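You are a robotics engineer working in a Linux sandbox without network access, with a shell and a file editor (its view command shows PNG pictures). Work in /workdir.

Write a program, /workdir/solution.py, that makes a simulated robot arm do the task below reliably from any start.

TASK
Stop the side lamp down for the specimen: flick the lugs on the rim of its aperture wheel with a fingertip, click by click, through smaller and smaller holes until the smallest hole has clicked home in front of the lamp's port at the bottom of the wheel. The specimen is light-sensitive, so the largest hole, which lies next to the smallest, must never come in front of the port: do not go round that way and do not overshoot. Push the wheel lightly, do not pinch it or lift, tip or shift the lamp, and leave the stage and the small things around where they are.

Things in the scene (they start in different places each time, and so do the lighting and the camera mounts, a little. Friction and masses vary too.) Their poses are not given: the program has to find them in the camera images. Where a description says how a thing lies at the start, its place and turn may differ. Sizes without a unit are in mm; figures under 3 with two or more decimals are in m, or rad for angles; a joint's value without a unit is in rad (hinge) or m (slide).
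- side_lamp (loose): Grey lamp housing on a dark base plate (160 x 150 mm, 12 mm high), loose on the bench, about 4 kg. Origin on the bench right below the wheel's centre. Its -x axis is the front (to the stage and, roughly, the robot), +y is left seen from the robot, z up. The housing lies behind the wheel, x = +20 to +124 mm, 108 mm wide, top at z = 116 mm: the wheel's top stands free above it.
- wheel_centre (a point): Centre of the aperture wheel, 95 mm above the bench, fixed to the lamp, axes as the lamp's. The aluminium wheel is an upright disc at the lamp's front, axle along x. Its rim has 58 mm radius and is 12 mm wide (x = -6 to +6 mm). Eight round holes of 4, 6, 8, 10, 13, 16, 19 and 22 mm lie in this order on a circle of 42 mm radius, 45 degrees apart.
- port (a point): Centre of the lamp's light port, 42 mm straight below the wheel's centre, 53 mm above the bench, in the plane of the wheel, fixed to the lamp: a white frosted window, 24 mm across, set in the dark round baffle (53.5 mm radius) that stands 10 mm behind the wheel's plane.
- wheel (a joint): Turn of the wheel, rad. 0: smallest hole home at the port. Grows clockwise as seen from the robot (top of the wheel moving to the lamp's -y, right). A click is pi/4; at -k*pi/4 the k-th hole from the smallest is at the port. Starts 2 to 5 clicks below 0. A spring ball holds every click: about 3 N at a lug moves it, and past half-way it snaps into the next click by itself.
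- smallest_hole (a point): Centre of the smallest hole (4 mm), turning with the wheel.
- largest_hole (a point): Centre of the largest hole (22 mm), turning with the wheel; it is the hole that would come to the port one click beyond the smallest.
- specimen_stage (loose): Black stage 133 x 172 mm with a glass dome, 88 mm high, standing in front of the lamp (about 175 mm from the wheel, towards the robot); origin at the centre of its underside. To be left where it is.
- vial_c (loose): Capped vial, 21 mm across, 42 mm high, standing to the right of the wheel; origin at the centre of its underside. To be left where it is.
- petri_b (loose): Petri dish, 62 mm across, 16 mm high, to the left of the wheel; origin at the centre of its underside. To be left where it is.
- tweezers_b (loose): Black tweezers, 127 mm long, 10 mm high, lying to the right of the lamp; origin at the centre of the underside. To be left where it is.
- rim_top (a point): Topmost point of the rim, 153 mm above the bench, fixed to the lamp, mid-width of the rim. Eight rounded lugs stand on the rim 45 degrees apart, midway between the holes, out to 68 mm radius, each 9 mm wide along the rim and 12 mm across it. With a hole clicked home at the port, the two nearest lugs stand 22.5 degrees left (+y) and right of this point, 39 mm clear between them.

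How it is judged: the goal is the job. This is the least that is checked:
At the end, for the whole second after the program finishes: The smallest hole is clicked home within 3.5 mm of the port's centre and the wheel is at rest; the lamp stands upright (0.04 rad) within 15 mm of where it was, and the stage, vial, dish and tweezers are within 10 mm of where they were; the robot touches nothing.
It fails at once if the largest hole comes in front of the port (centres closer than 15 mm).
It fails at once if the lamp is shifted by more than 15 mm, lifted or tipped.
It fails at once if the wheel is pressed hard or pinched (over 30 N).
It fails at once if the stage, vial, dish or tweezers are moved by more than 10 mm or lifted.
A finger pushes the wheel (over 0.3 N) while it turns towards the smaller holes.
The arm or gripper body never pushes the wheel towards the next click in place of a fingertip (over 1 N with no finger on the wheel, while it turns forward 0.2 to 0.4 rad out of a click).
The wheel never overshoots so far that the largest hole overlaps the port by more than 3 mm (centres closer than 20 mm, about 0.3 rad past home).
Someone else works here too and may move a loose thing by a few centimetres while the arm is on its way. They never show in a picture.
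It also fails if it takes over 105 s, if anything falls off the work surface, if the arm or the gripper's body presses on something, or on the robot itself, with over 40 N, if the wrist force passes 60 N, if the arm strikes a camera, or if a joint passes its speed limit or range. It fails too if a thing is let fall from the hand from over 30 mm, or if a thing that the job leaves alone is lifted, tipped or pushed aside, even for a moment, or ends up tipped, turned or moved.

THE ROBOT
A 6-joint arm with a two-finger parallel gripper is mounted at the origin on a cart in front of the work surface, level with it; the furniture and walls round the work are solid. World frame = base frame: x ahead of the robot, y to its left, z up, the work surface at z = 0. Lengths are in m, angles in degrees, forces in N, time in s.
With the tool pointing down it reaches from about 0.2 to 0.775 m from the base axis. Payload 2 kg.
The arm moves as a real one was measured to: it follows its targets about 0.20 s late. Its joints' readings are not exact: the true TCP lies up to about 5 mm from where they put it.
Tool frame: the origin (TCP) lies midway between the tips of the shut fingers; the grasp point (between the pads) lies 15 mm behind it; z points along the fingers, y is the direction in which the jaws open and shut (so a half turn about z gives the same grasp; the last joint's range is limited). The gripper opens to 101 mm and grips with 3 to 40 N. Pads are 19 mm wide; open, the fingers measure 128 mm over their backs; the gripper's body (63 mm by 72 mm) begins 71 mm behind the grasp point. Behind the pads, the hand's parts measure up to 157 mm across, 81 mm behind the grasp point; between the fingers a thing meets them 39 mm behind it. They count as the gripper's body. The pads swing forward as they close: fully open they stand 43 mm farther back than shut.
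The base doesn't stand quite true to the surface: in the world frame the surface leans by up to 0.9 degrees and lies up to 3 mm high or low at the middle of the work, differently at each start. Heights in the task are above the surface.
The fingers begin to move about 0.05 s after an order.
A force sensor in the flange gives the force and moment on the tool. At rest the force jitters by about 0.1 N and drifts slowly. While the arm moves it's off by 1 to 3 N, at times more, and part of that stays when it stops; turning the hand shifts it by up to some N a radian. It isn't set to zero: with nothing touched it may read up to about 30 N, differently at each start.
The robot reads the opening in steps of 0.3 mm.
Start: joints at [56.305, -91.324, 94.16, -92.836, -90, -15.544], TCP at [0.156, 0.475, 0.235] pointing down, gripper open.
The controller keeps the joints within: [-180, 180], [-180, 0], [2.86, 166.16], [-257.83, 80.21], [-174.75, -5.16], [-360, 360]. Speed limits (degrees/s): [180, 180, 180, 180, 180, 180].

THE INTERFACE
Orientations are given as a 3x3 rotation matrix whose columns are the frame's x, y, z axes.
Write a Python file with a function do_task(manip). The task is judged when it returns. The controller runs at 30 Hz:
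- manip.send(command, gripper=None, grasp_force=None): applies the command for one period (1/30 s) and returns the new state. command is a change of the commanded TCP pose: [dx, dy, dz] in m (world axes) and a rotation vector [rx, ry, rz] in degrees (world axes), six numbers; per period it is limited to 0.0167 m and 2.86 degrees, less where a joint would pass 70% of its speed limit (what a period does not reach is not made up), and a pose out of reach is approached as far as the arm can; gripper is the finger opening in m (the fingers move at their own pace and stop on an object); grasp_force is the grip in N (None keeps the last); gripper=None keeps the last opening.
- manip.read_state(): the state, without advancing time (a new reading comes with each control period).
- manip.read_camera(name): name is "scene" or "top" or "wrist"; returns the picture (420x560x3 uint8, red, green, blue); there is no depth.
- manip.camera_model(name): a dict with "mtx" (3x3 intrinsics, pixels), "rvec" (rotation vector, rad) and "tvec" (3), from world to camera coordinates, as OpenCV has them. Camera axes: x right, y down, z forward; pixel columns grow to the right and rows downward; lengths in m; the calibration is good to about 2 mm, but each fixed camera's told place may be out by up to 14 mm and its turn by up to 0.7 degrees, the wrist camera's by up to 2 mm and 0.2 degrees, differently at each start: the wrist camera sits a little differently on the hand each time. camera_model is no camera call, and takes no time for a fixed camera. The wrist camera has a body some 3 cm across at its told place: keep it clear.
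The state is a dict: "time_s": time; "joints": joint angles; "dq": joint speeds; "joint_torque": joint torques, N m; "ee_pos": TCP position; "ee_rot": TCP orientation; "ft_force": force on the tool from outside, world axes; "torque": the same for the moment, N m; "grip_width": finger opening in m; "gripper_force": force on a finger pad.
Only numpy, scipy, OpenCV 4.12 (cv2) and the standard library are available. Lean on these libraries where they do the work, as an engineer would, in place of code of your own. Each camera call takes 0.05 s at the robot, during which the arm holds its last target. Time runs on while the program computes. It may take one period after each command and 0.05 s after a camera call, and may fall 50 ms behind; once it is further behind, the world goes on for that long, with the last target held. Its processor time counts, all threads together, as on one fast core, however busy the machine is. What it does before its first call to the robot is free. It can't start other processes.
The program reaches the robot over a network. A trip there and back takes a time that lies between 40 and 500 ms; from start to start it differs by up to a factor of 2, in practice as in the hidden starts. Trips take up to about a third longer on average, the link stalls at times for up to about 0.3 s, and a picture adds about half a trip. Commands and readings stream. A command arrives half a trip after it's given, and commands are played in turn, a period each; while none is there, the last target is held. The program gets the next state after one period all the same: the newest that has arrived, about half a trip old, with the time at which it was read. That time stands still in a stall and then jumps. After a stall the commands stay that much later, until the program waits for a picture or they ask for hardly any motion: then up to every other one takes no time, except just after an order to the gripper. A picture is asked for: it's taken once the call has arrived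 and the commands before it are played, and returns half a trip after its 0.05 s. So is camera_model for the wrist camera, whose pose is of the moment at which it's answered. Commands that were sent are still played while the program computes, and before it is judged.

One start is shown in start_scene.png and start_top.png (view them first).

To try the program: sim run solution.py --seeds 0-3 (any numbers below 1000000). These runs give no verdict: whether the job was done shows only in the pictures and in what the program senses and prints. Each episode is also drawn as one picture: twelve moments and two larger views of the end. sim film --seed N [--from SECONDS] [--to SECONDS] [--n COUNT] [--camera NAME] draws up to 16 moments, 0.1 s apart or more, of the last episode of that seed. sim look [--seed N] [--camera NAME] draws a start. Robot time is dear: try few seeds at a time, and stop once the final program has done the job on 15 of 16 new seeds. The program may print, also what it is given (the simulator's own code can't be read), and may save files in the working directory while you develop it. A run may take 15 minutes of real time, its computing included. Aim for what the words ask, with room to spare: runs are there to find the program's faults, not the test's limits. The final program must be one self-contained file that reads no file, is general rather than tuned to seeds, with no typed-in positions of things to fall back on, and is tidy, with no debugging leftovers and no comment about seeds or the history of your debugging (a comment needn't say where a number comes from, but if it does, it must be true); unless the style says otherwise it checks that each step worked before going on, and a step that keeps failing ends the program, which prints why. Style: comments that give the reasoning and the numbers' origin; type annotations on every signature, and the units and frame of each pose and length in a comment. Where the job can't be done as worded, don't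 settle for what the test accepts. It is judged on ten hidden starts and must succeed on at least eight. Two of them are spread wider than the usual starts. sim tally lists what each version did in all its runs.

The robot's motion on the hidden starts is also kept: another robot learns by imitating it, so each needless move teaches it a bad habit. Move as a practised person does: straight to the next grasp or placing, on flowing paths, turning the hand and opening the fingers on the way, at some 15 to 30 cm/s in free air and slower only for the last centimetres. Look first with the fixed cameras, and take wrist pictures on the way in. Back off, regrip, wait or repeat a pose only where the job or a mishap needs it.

View /workdir/start_scene.png

View /workdir/start_top.png

```bash
cd /workdir; ls -la; sim --help; sim run --help; sim look --help; sim film --help; nproc; python3 -c "import cv2,scipy,numpy;print(cv2.__version__,scipy.__version__,numpy.__version__)"
```

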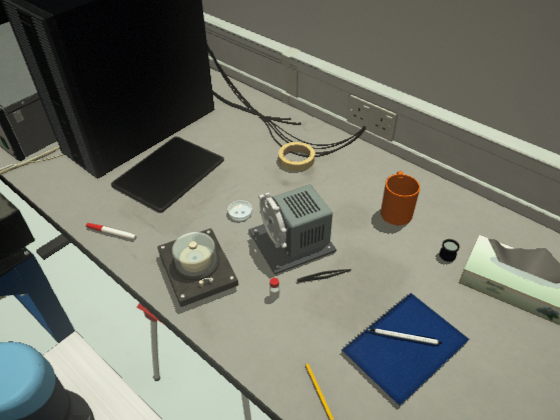

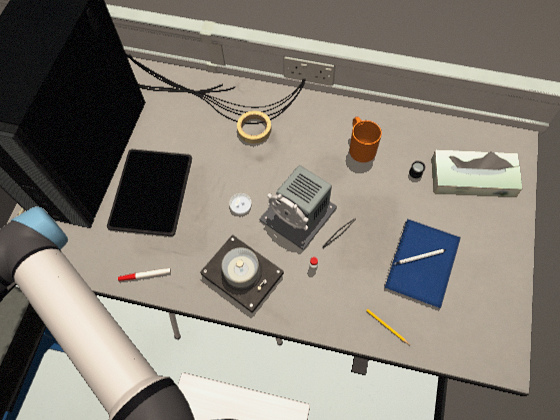

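```text
total 716
drwxr-xr-x  3 agent agent   4096 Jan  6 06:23 .
drwxr-xr-x 23 root  root    4096 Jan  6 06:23 ..
drwxr-xr-x  2 agent agent   4096 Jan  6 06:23 pics
-rw-r--r--  1 agent agent 325714 Jan  1  1970 start_scene.png
-rw-r--r--  1 agent agent 389687 Jan  1  1970 start_top.png
usage: sim [-h] {run,look,film,tally} ...

positional arguments:
  {run,look,film,tally}

options:
  -h, --help            show this help message and exit
usage: sim run [-h] [--seeds SEEDS] [--film] program

positional arguments:
  program

options:
  -h, --help     show this help message and exit
  --seeds SEEDS
  --film
usage: sim look [-h] [--seed SEED] [--camera CAMERA]

options:
  -h, --help       show this help message and exit
  --seed SEED
  --camera CAMERA
usage: sim film [-h] [--seed SEED] [--from START] [--to STOP] [--n N]
                [--camera CAMERA]

options:
  -h, --help       show this help message and exit
  --seed SEED
  --from START
  --to STOP
  --n N
  --camera CAMERA
4
4.12.0 1.16.1 2.3.5
```

```bash
cd /workdir; sim look --seed 1; sim look --seed 1 --camera wrist; sim look --seed 2 --camera top; sim tally; ls -la pics
```

```text
picture: /workdir/pics/look_1.png
picture: /workdir/pics/look_2.png
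picture: /workdir/pics/look_3.png
no runs yet
total 1036
drwxr-xr-x 2 agent agent   4096 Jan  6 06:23 .
drwxr-xr-x 3 agent agent   4096 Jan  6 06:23 ..
-rw-r--r-- 1 agent agent 330974 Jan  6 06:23 look_1.png
-rw-r--r-- 1 agent agent 334844 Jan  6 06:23 look_2.png
-rw-r--r-- 1 agent agent 383854 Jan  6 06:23 look_3.png
```

View /workdir/pics/look_1.png

View /workdir/pics/look_2.png

View /workdir/pics/look_3.png

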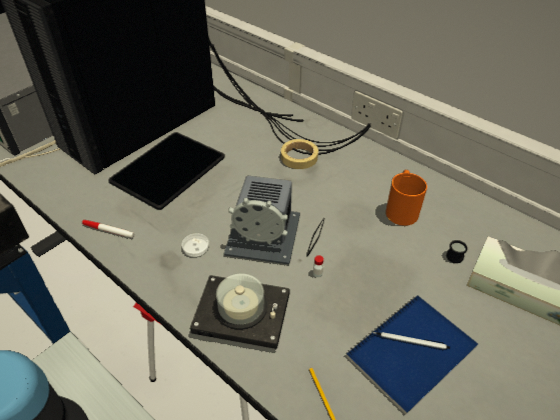

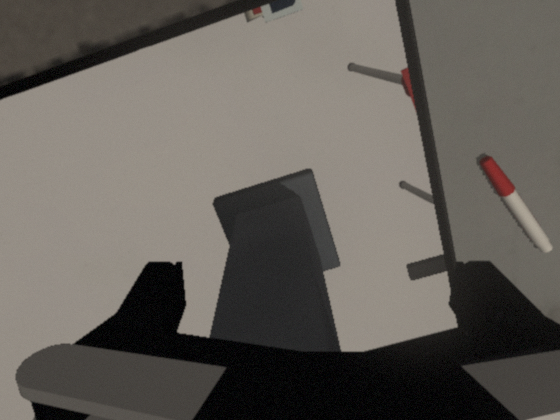

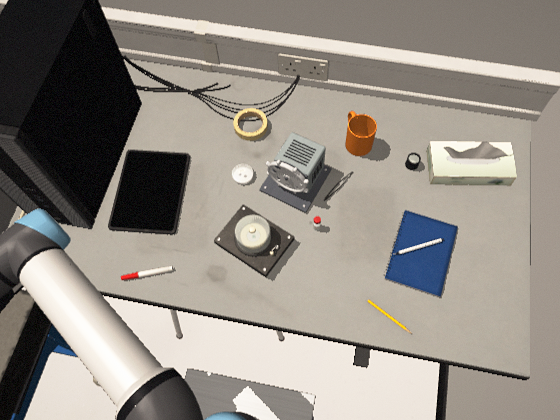

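```bash
cd /workdir; mkdir -p data dev; cat > dev/probe0.py <<'E'
import numpy as np, pickle, time, os
def do_task(manip):
    d={}
    s=manip.read_state(); d['state']=s
    for c in ('scene','top','wrist'):
        d[c]=(manip.read_camera(c),manip.camera_model(c))
        print(c, manip.read_state()['time_s'])
    n=len([f for f in os.listdir('/workdir/data') if f.startswith('p0_')])
    pickle.dump(d,open(f'/workdir/data/p0_{n}_{os.getpid()}.pkl','wb'))
    np.set_printoptions(precision=4,suppress=True)
    if n==0:
        print(s)
        for c in ('scene','top','wrist'): print(c,d[c][1])
E
sim run dev/probe0.py --seeds 0-5; ls data
```

```text
seed 0: ran (3.16 s)
  peaks (forces smoothed over 0.04 s; joint_speed as a share of its limit): {'wrist_N': 0.03, 'joint_speed': 0.0}
  printed:
    scene 0.375
    top 0.85
    wrist 1.6917
seed 1: ran (2.72 s)
  peaks (forces smoothed over 0.04 s; joint_speed as a share of its limit): {'wrist_N': 0.02, 'joint_speed': 0.0}
  printed:
    scene 0.275
    top 0.6667
    wrist 1.3083
    {'time_s': 0.0, 'joints': array([ 56.3048, -91.3237,  94.1599, -92.8364, -90.0002, -15.5441]), 'dq': array([-0.0235,  0.0085, -0.0613,  0.0092,  0.0651,  0.0985]), 'joint_torque': array([ -0.3373, -21.1659, -22.5165,  -2.4062,  -0.0115,   0.0048]), 'ee_pos': array([0.1557, 0.4751, 0.235 ]), 'ee_rot': array([[ 0.3115,  0.9502,  0.    ],
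           [ 0.9502, -0.3115,  0.    ],
           [ 0.    ,  0.    , -1.    ]]), 'ft_force': array([ 0.8865, -7.3071, -3.1   ]), 'torque': array([-0.0695,  0.0321, -0.0768]), 'gripper_force': 0.0, 'grip_width': 0.100806}
    scene {'mtx': array([[505.0287,   0.    , 276.823 ],
           [  0.    , 505.0287, 213.6975],
           [  0.    ,   0.    ,   1.    ]]), 'rvec': array([ 2.1863, -0.984 ,  0.3876]), 'tvec': array([-0.3953,  0.3922,  0.8493])}
    top {'mtx': array([[522.4389,   0.    , 288.3852],
           [  0.    , 522.4389, 211.9494],
           [  0.    ,   0.    ,   1.    ]]), 'rvec': array([ 2.1428, -1.7708,  0.36  ]), 'tvec': array([-0.109 ,  0.5273,  1.1793])}
    wrist {'mtx': array([[399.9866,   0.    , 276.9205],
           [  0.    , 399.9866, 204.9644],
           [  0.    ,   0.    ,   1.    ]]), 'rvec': array([-2.7379,  0.4388,  0.0807]), 'tvec': array([0.0162, 0.3938, 0.5927])}
seed 2: ran (3.6 s)
  peaks (forces smoothed over 0.04 s; joint_speed as a share of its limit): {'wrist_N': 0.02, 'joint_speed': 0.0}
  printed:
    scene 0.425
    top 1.0583
    wrist 2.1083
seed 3: ran (3.29 s)
  peaks (forces smoothed over 0.04 s; joint_speed as a share of its limit): {'wrist_N': 0.03, 'joint_speed': 0.0}
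  printed:
    scene 0.375
    top 0.9333
    wrist 1.8333
seed 4: ran (3.22 s)
  peaks (forces smoothed over 0.04 s; joint_speed as a share of its limit): {'wrist_N': 0.02, 'joint_speed': 0.0}
  printed:
    scene 0.375
    top 0.9167
    wrist 1.75
seed 5: ran (3.15 s)
  peaks (forces smoothed over 0.04 s; joint_speed as a share of its limit): {'wrist_N': 0.03, 'joint_speed': 0.0}
  printed:
    scene 0.3667
    top 0.875
    wrist 1.7083
6 run
p0_0_937.pkl
p0_1_938.pkl
p0_2_934.pkl
p0_3_940.pkl
p0_4_968.pkl
p0_5_971.pkl
```

```bash
cd /workdir; cat > dev/v0.py <<'E'
import pickle,glob,numpy as np,cv2
np.set_printoptions(precision=4,suppress=True)
rows=[]
for f in sorted(glob.glob('data/p0_*')):
    d=pickle.load(open(f,'rb')); s=d['state']
    row=[]
    for c in ('scene','top','wrist'):
        im,m=d[c]; R=cv2.Rodrigues(m['rvec'])[0]; C=-R.T@m['tvec']
        if c=='wrist':
            print(' wrist in tool',s['ee_rot'].T@(C-s['ee_pos']),'\n',s['ee_rot'].T@R.T, m['mtx'][0])
        else:
            print(f,c,C,m['mtx'][0])
            u=cv2.projectPoints(np.array([[.6,0,.05]]),m['rvec'],m['tvec'],m['mtx'],None)[0].ravel()
            row.append(cv2.resize(im[120:340,170:390],None,fx=2.2,fy=2.2,interpolation=cv2.INTER_CUBIC))
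    rows.append(np.vstack(row))
cv2.imwrite('pics/a.png',np.hstack(rows[:3])[:,:,::-1]);cv2.imwrite('pics/b.png',np.hstack(rows[3:])[:,:,::-1])
E
python3 dev/v0.py
```

View /workdir/pics/a.png

View /workdir/pics/b.png

```text
data/p0_0_937.pkl scene [ 0.0345 -0.5145  0.8749] [505.0287   0.     276.823 ]
data/p0_0_937.pkl top [ 0.0209 -0.132   1.2895] [522.4389   0.     288.3852]
 wrist in tool [ 0.0824 -0.0163 -0.174 ] 
 [[-0.0008 -0.9316 -0.3636]
 [ 1.     -0.0012  0.001 ]
 [-0.0013 -0.3636  0.9316]] [399.9866   0.     276.9205]
data/p0_1_938.pkl scene [-0.0055 -0.5389  0.8661] [505.0287   0.     276.823 ]
data/p0_1_938.pkl top [-0.0053 -0.1581  1.3169] [522.4389   0.     288.3852]
 wrist in tool [ 0.0824 -0.0163 -0.174 ] 
 [[-0.0008 -0.9316 -0.3636]
 [ 1.     -0.0012  0.001 ]
 [-0.0013 -0.3636  0.9316]] [399.9866   0.     276.9205]
data/p0_2_934.pkl scene [ 0.0043 -0.5433  0.8714] [505.0287   0.     276.823 ]
data/p0_2_934.pkl top [ 0.0153 -0.1362  1.2953] [522.4389   0.     288.3852]
 wrist in tool [ 0.0824 -0.0163 -0.174 ] 
 [[-0.0008 -0.9316 -0.3636]
 [ 1.     -0.0012  0.001 ]
 [-0.0013 -0.3636  0.9316]] [399.9866   0.     276.9205]
data/p0_3_940.pkl scene [-0.004  -0.5201  0.8655] [505.0287   0.     276.823 ]
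data/p0_3_940.pkl top [-0.007  -0.15    1.3023] [522.4389   0.     288.3852]
 wrist in tool [ 0.0824 -0.0163 -0.174 ] 
 [[-0.0008 -0.9316 -0.3636]
 [ 1.     -0.0012  0.001 ]
 [-0.0014 -0.3636  0.9316]] [399.9866   0.     276.9205]
data/p0_4_968.pkl scene [ 0.0226 -0.5056  0.9059] [505.0287   0.     276.823 ]
data/p0_4_968.pkl top [ 0.02   -0.1326  1.2839] [522.4389   0.     288.3852]
 wrist in tool [ 0.0824 -0.0163 -0.174 ] 
 [[-0.0008 -0.9316 -0.3636]
 [ 1.     -0.0012  0.001 ]
 [-0.0013 -0.3636  0.9316]] [399.9866   0.     276.9205]
data/p0_5_971.pkl scene [ 0.015  -0.5144  0.8638] [505.0287   0.     276.823 ]
data/p0_5_971.pkl top [-0.014  -0.1541  1.3057] [522.4389   0.     288.3852]
 wrist in tool [ 0.0824 -0.0163 -0.174 ] 
 [[-0.0008 -0.9316 -0.3636]
 [ 1.     -0.0013  0.0009]
 [-0.0013 -0.3636  0.9316]] [399.9866   0.     276.9205]
```

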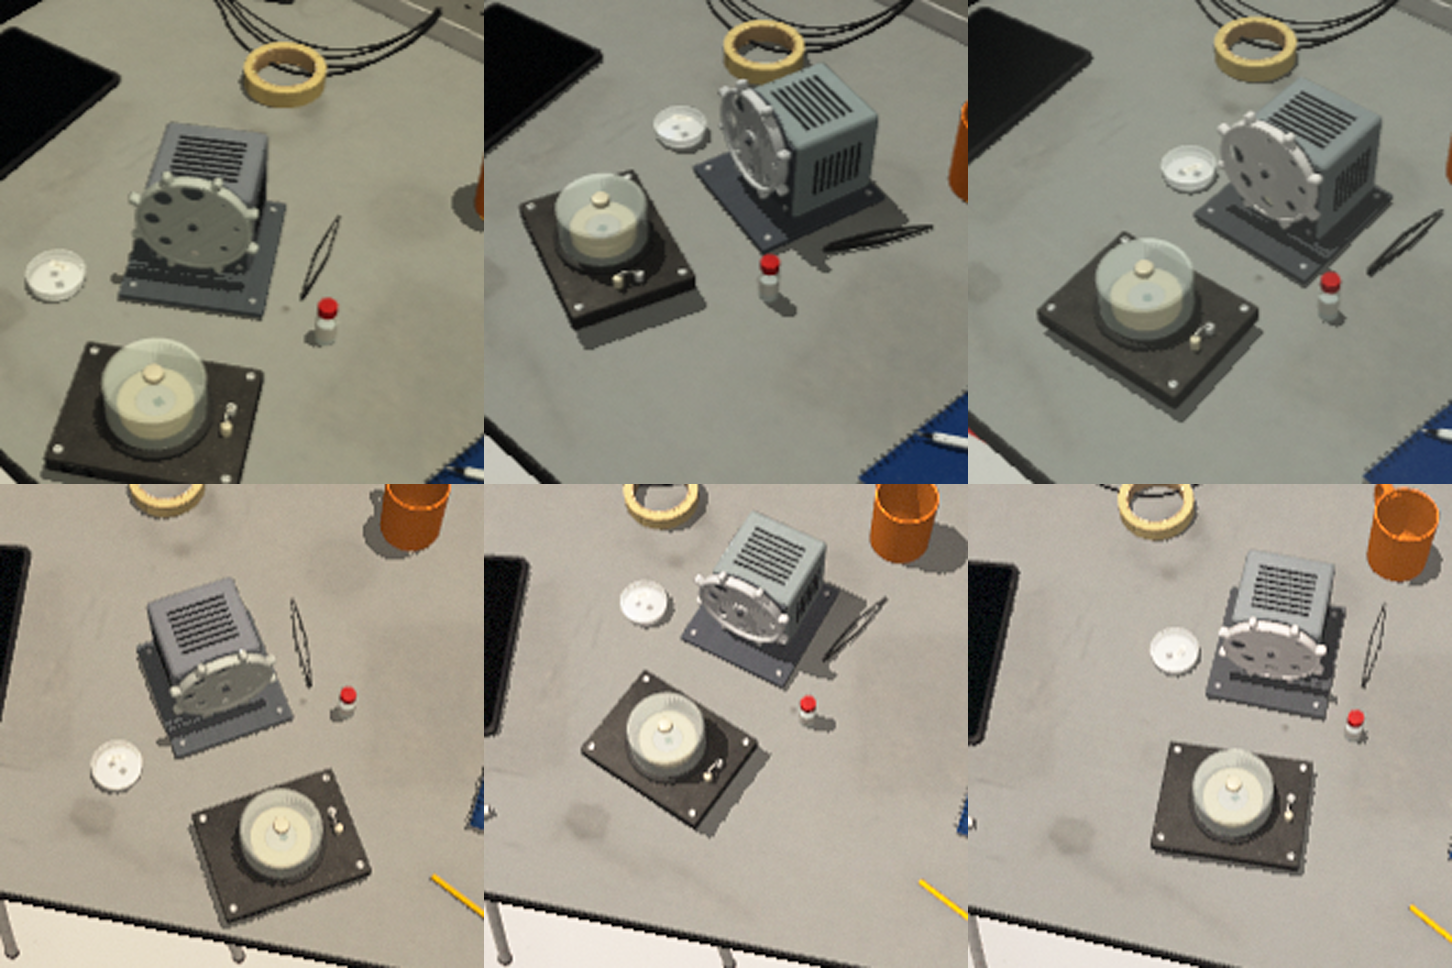

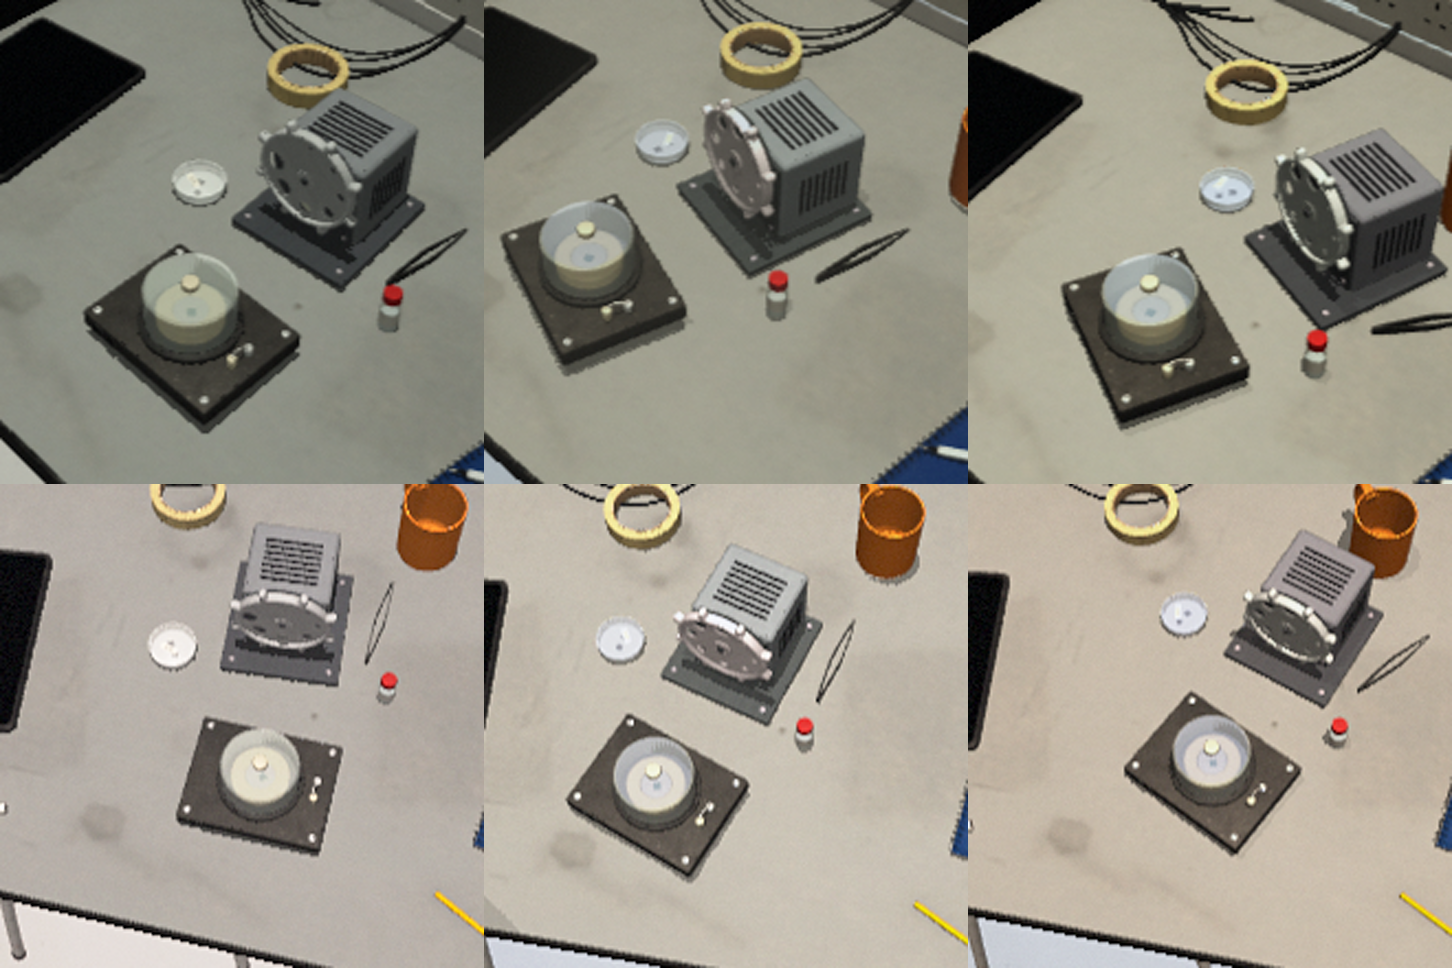

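```bash
cd /workdir; cat > dev/v1.py <<'E'
import pickle,glob,numpy as np,cv2
rows=[]
for f in sorted(glob.glob('data/p0_*')):
    d=pickle.load(open(f,'rb'))
    row=[]
    for c in ('scene','top'):
        im,m=d[c]; R=cv2.Rodrigues(m['rvec'])[0]
        s=.001
        A=np.array([[0,-s,.85],[-s,0,.15],[0,0,.116],[0,0,1]])
        H=m['mtx']@np.c_[R,m['tvec']]@A
        row.append(cv2.warpPerspective(im,H,(300,400),flags=cv2.INTER_CUBIC|cv2.WARP_INVERSE_MAP))
    rows.append(np.vstack(row))
cv2.imwrite('pics/a.png',np.hstack(rows)[:,:,::-1])
E
python3 dev/v1.py
```

View /workdir/pics/a.png

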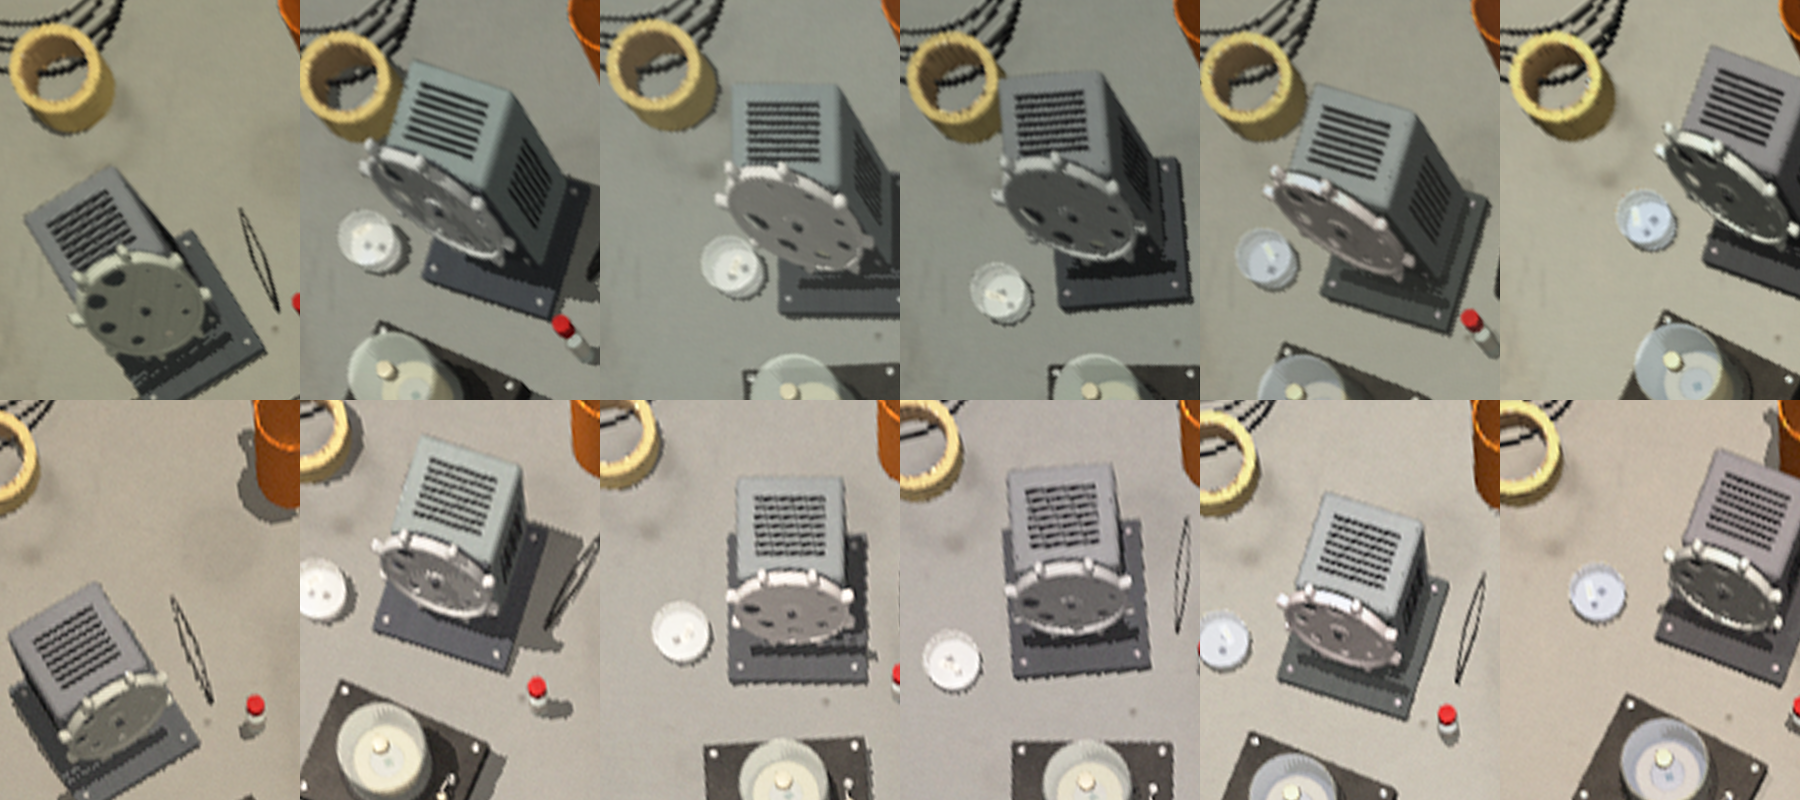

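```bash
cd /workdir; cat > dev/probe1.py <<'E'
import numpy as np, pickle, time, os, cv2
from scipy.spatial.transform import Rotation as Rot
def tmpl(yaw,s=.002,n=49):
    g=(np.arange(n*4)-(n*4-1)/2)*s/4
    X,Y=np.meshgrid(g,g,indexing='ij')
    x=np.cos(yaw)*X+np.sin(yaw)*Y; y=-np.sin(yaw)*X+np.cos(yaw)*Y
    d=(abs(y)<.0355)&(abs(x)<3.5*.0093)&(abs((x+.00465)%.0093-.00465)<.002)
    return cv2.GaussianBlur(cv2.resize(1-d.astype(np.float32),(n,n),interpolation=cv2.INTER_AREA),(0,0),.6)
YAWS=np.radians(np.arange(-72,73,3)); T=[tmpl(y) for y in YAWS]
def coarse(im,m):
    R=cv2.Rodrigues(m['rvec'])[0]; s=.002
    A=np.array([[0,s,.35],[s,0,-.4],[0,0,.116],[0,0,1]])
    H=m['mtx']@np.c_[R,m['tvec']]@A
    g=cv2.warpPerspective(cv2.cvtColor(im,cv2.COLOR_RGB2GRAY).astype(np.float32),H,(400,300),flags=cv2.INTER_CUBIC|cv2.WARP_INVERSE_MAP)
    res=[cv2.minMaxLoc(cv2.matchTemplate(g,t,cv2.TM_CCOEFF_NORMED)) for t in T]
    i=int(np.argmax([r[1] for r in res])); u,v=res[i][3]
    c=A@[u+24,v+24,1]; y=YAWS[i]
    return c[:2]-.074*np.array([np.cos(y),np.sin(y)]),y,res[i][1]
def toolR(yaw,tilt):
    return Rot.from_euler('z',yaw).as_matrix()@Rot.from_euler('y',np.pi-tilt).as_matrix()
def do_task(manip):
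    log=[];pics=[]
    s=manip.read_state(); cur=[s['ee_pos'].copy(),s['ee_rot'].copy()]
    fx={c:(manip.read_camera(c),manip.camera_model(c)) for c in ('top','scene')}
    p,yaw,sc=coarse(*fx['top']); print(p,np.degrees(yaw),sc,coarse(*fx['scene']))
    def move(p1,R1,T):
        p0,R0=cur; rv=Rot.from_matrix(R1@R0.T).as_rotvec(); n=int(T*30)
        for i in range(1,n+13):
            t=min(i/n,1); u=t*t*(3-2*t)
            pp=p0+(p1-p0)*u; RR=Rot.from_rotvec(rv*u).as_matrix()@R0
            s=manip.send(np.r_[pp-cur[0],Rot.from_matrix(RR@cur[1].T).as_rotvec(degrees=True)],gripper=0.0,grasp_force=10)
            cur[:]=pp,RR; log.append((pp,RR,s))
    def snap():
        im=manip.read_camera('wrist'); s=manip.read_state(); pics.append((im,manip.camera_model('wrist'),s)); print(s['time_s'],s['ee_pos']-cur[0],s['joints'].round(0))
    L=Rot.from_euler('z',yaw).as_matrix(); O=np.r_[p,0]
    move(O+L@[-.03,0,.22],toolR(yaw,np.radians(30)),3.5);snap()
    move(O+L@[0,.04,.195],toolR(yaw,np.radians(25)),.8);snap()
    move(O+L@[0,0,.19],toolR(yaw,np.radians(10)),.8);snap()
    move(O+L@[-.02,0,.19],toolR(yaw,np.radians(45)),1.2);snap()
    fx2={c:(manip.read_camera(c),manip.camera_model(c)) for c in ('scene',)}
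    pickle.dump(dict(fx=fx,fx2=fx2,log=log,pics=pics,p=p,yaw=yaw),open(f'/workdir/data/p1_{os.getpid()}.pkl','wb'))
E
cat > dev/t1.py <<'E'
import sys,glob,pickle,time;sys.path.insert(0,'dev')
from probe1 import *
cv2.setNumThreads(1)
for f in sorted(glob.glob('data/p0_*')):
    d=pickle.load(open(f,'rb'))
    for c in ('top','scene'):
        t=time.time();p,y,s=coarse(*d[c]);print(c,p.round(3),np.degrees(y).round(),round(s,2),round(time.time()-t,2))
E
python3 dev/t1.py
```

```text
top [0.54  0.035] 30.0 0.72 0.35
scene [0.556 0.021] 30.0 0.69 0.31
top [0.684 0.019] -18.0 0.86 0.35
scene [0.66  0.027] -18.0 0.8 0.33
top [ 0.65 -0.04] 0.0 0.85 0.22
scene [ 0.644 -0.034] 0.0 0.82 0.21
top [ 0.66 -0.02] 6.0 0.84 0.36
scene [ 0.654 -0.01 ] 6.0 0.84 0.34
top [0.628 0.015] -18.0 0.76 0.22
scene [0.637 0.021] -15.0 0.8 0.21
top [ 0.671 -0.069] -21.0 0.67 0.28
scene [ 0.675 -0.063] -21.0 0.78 0.29
```

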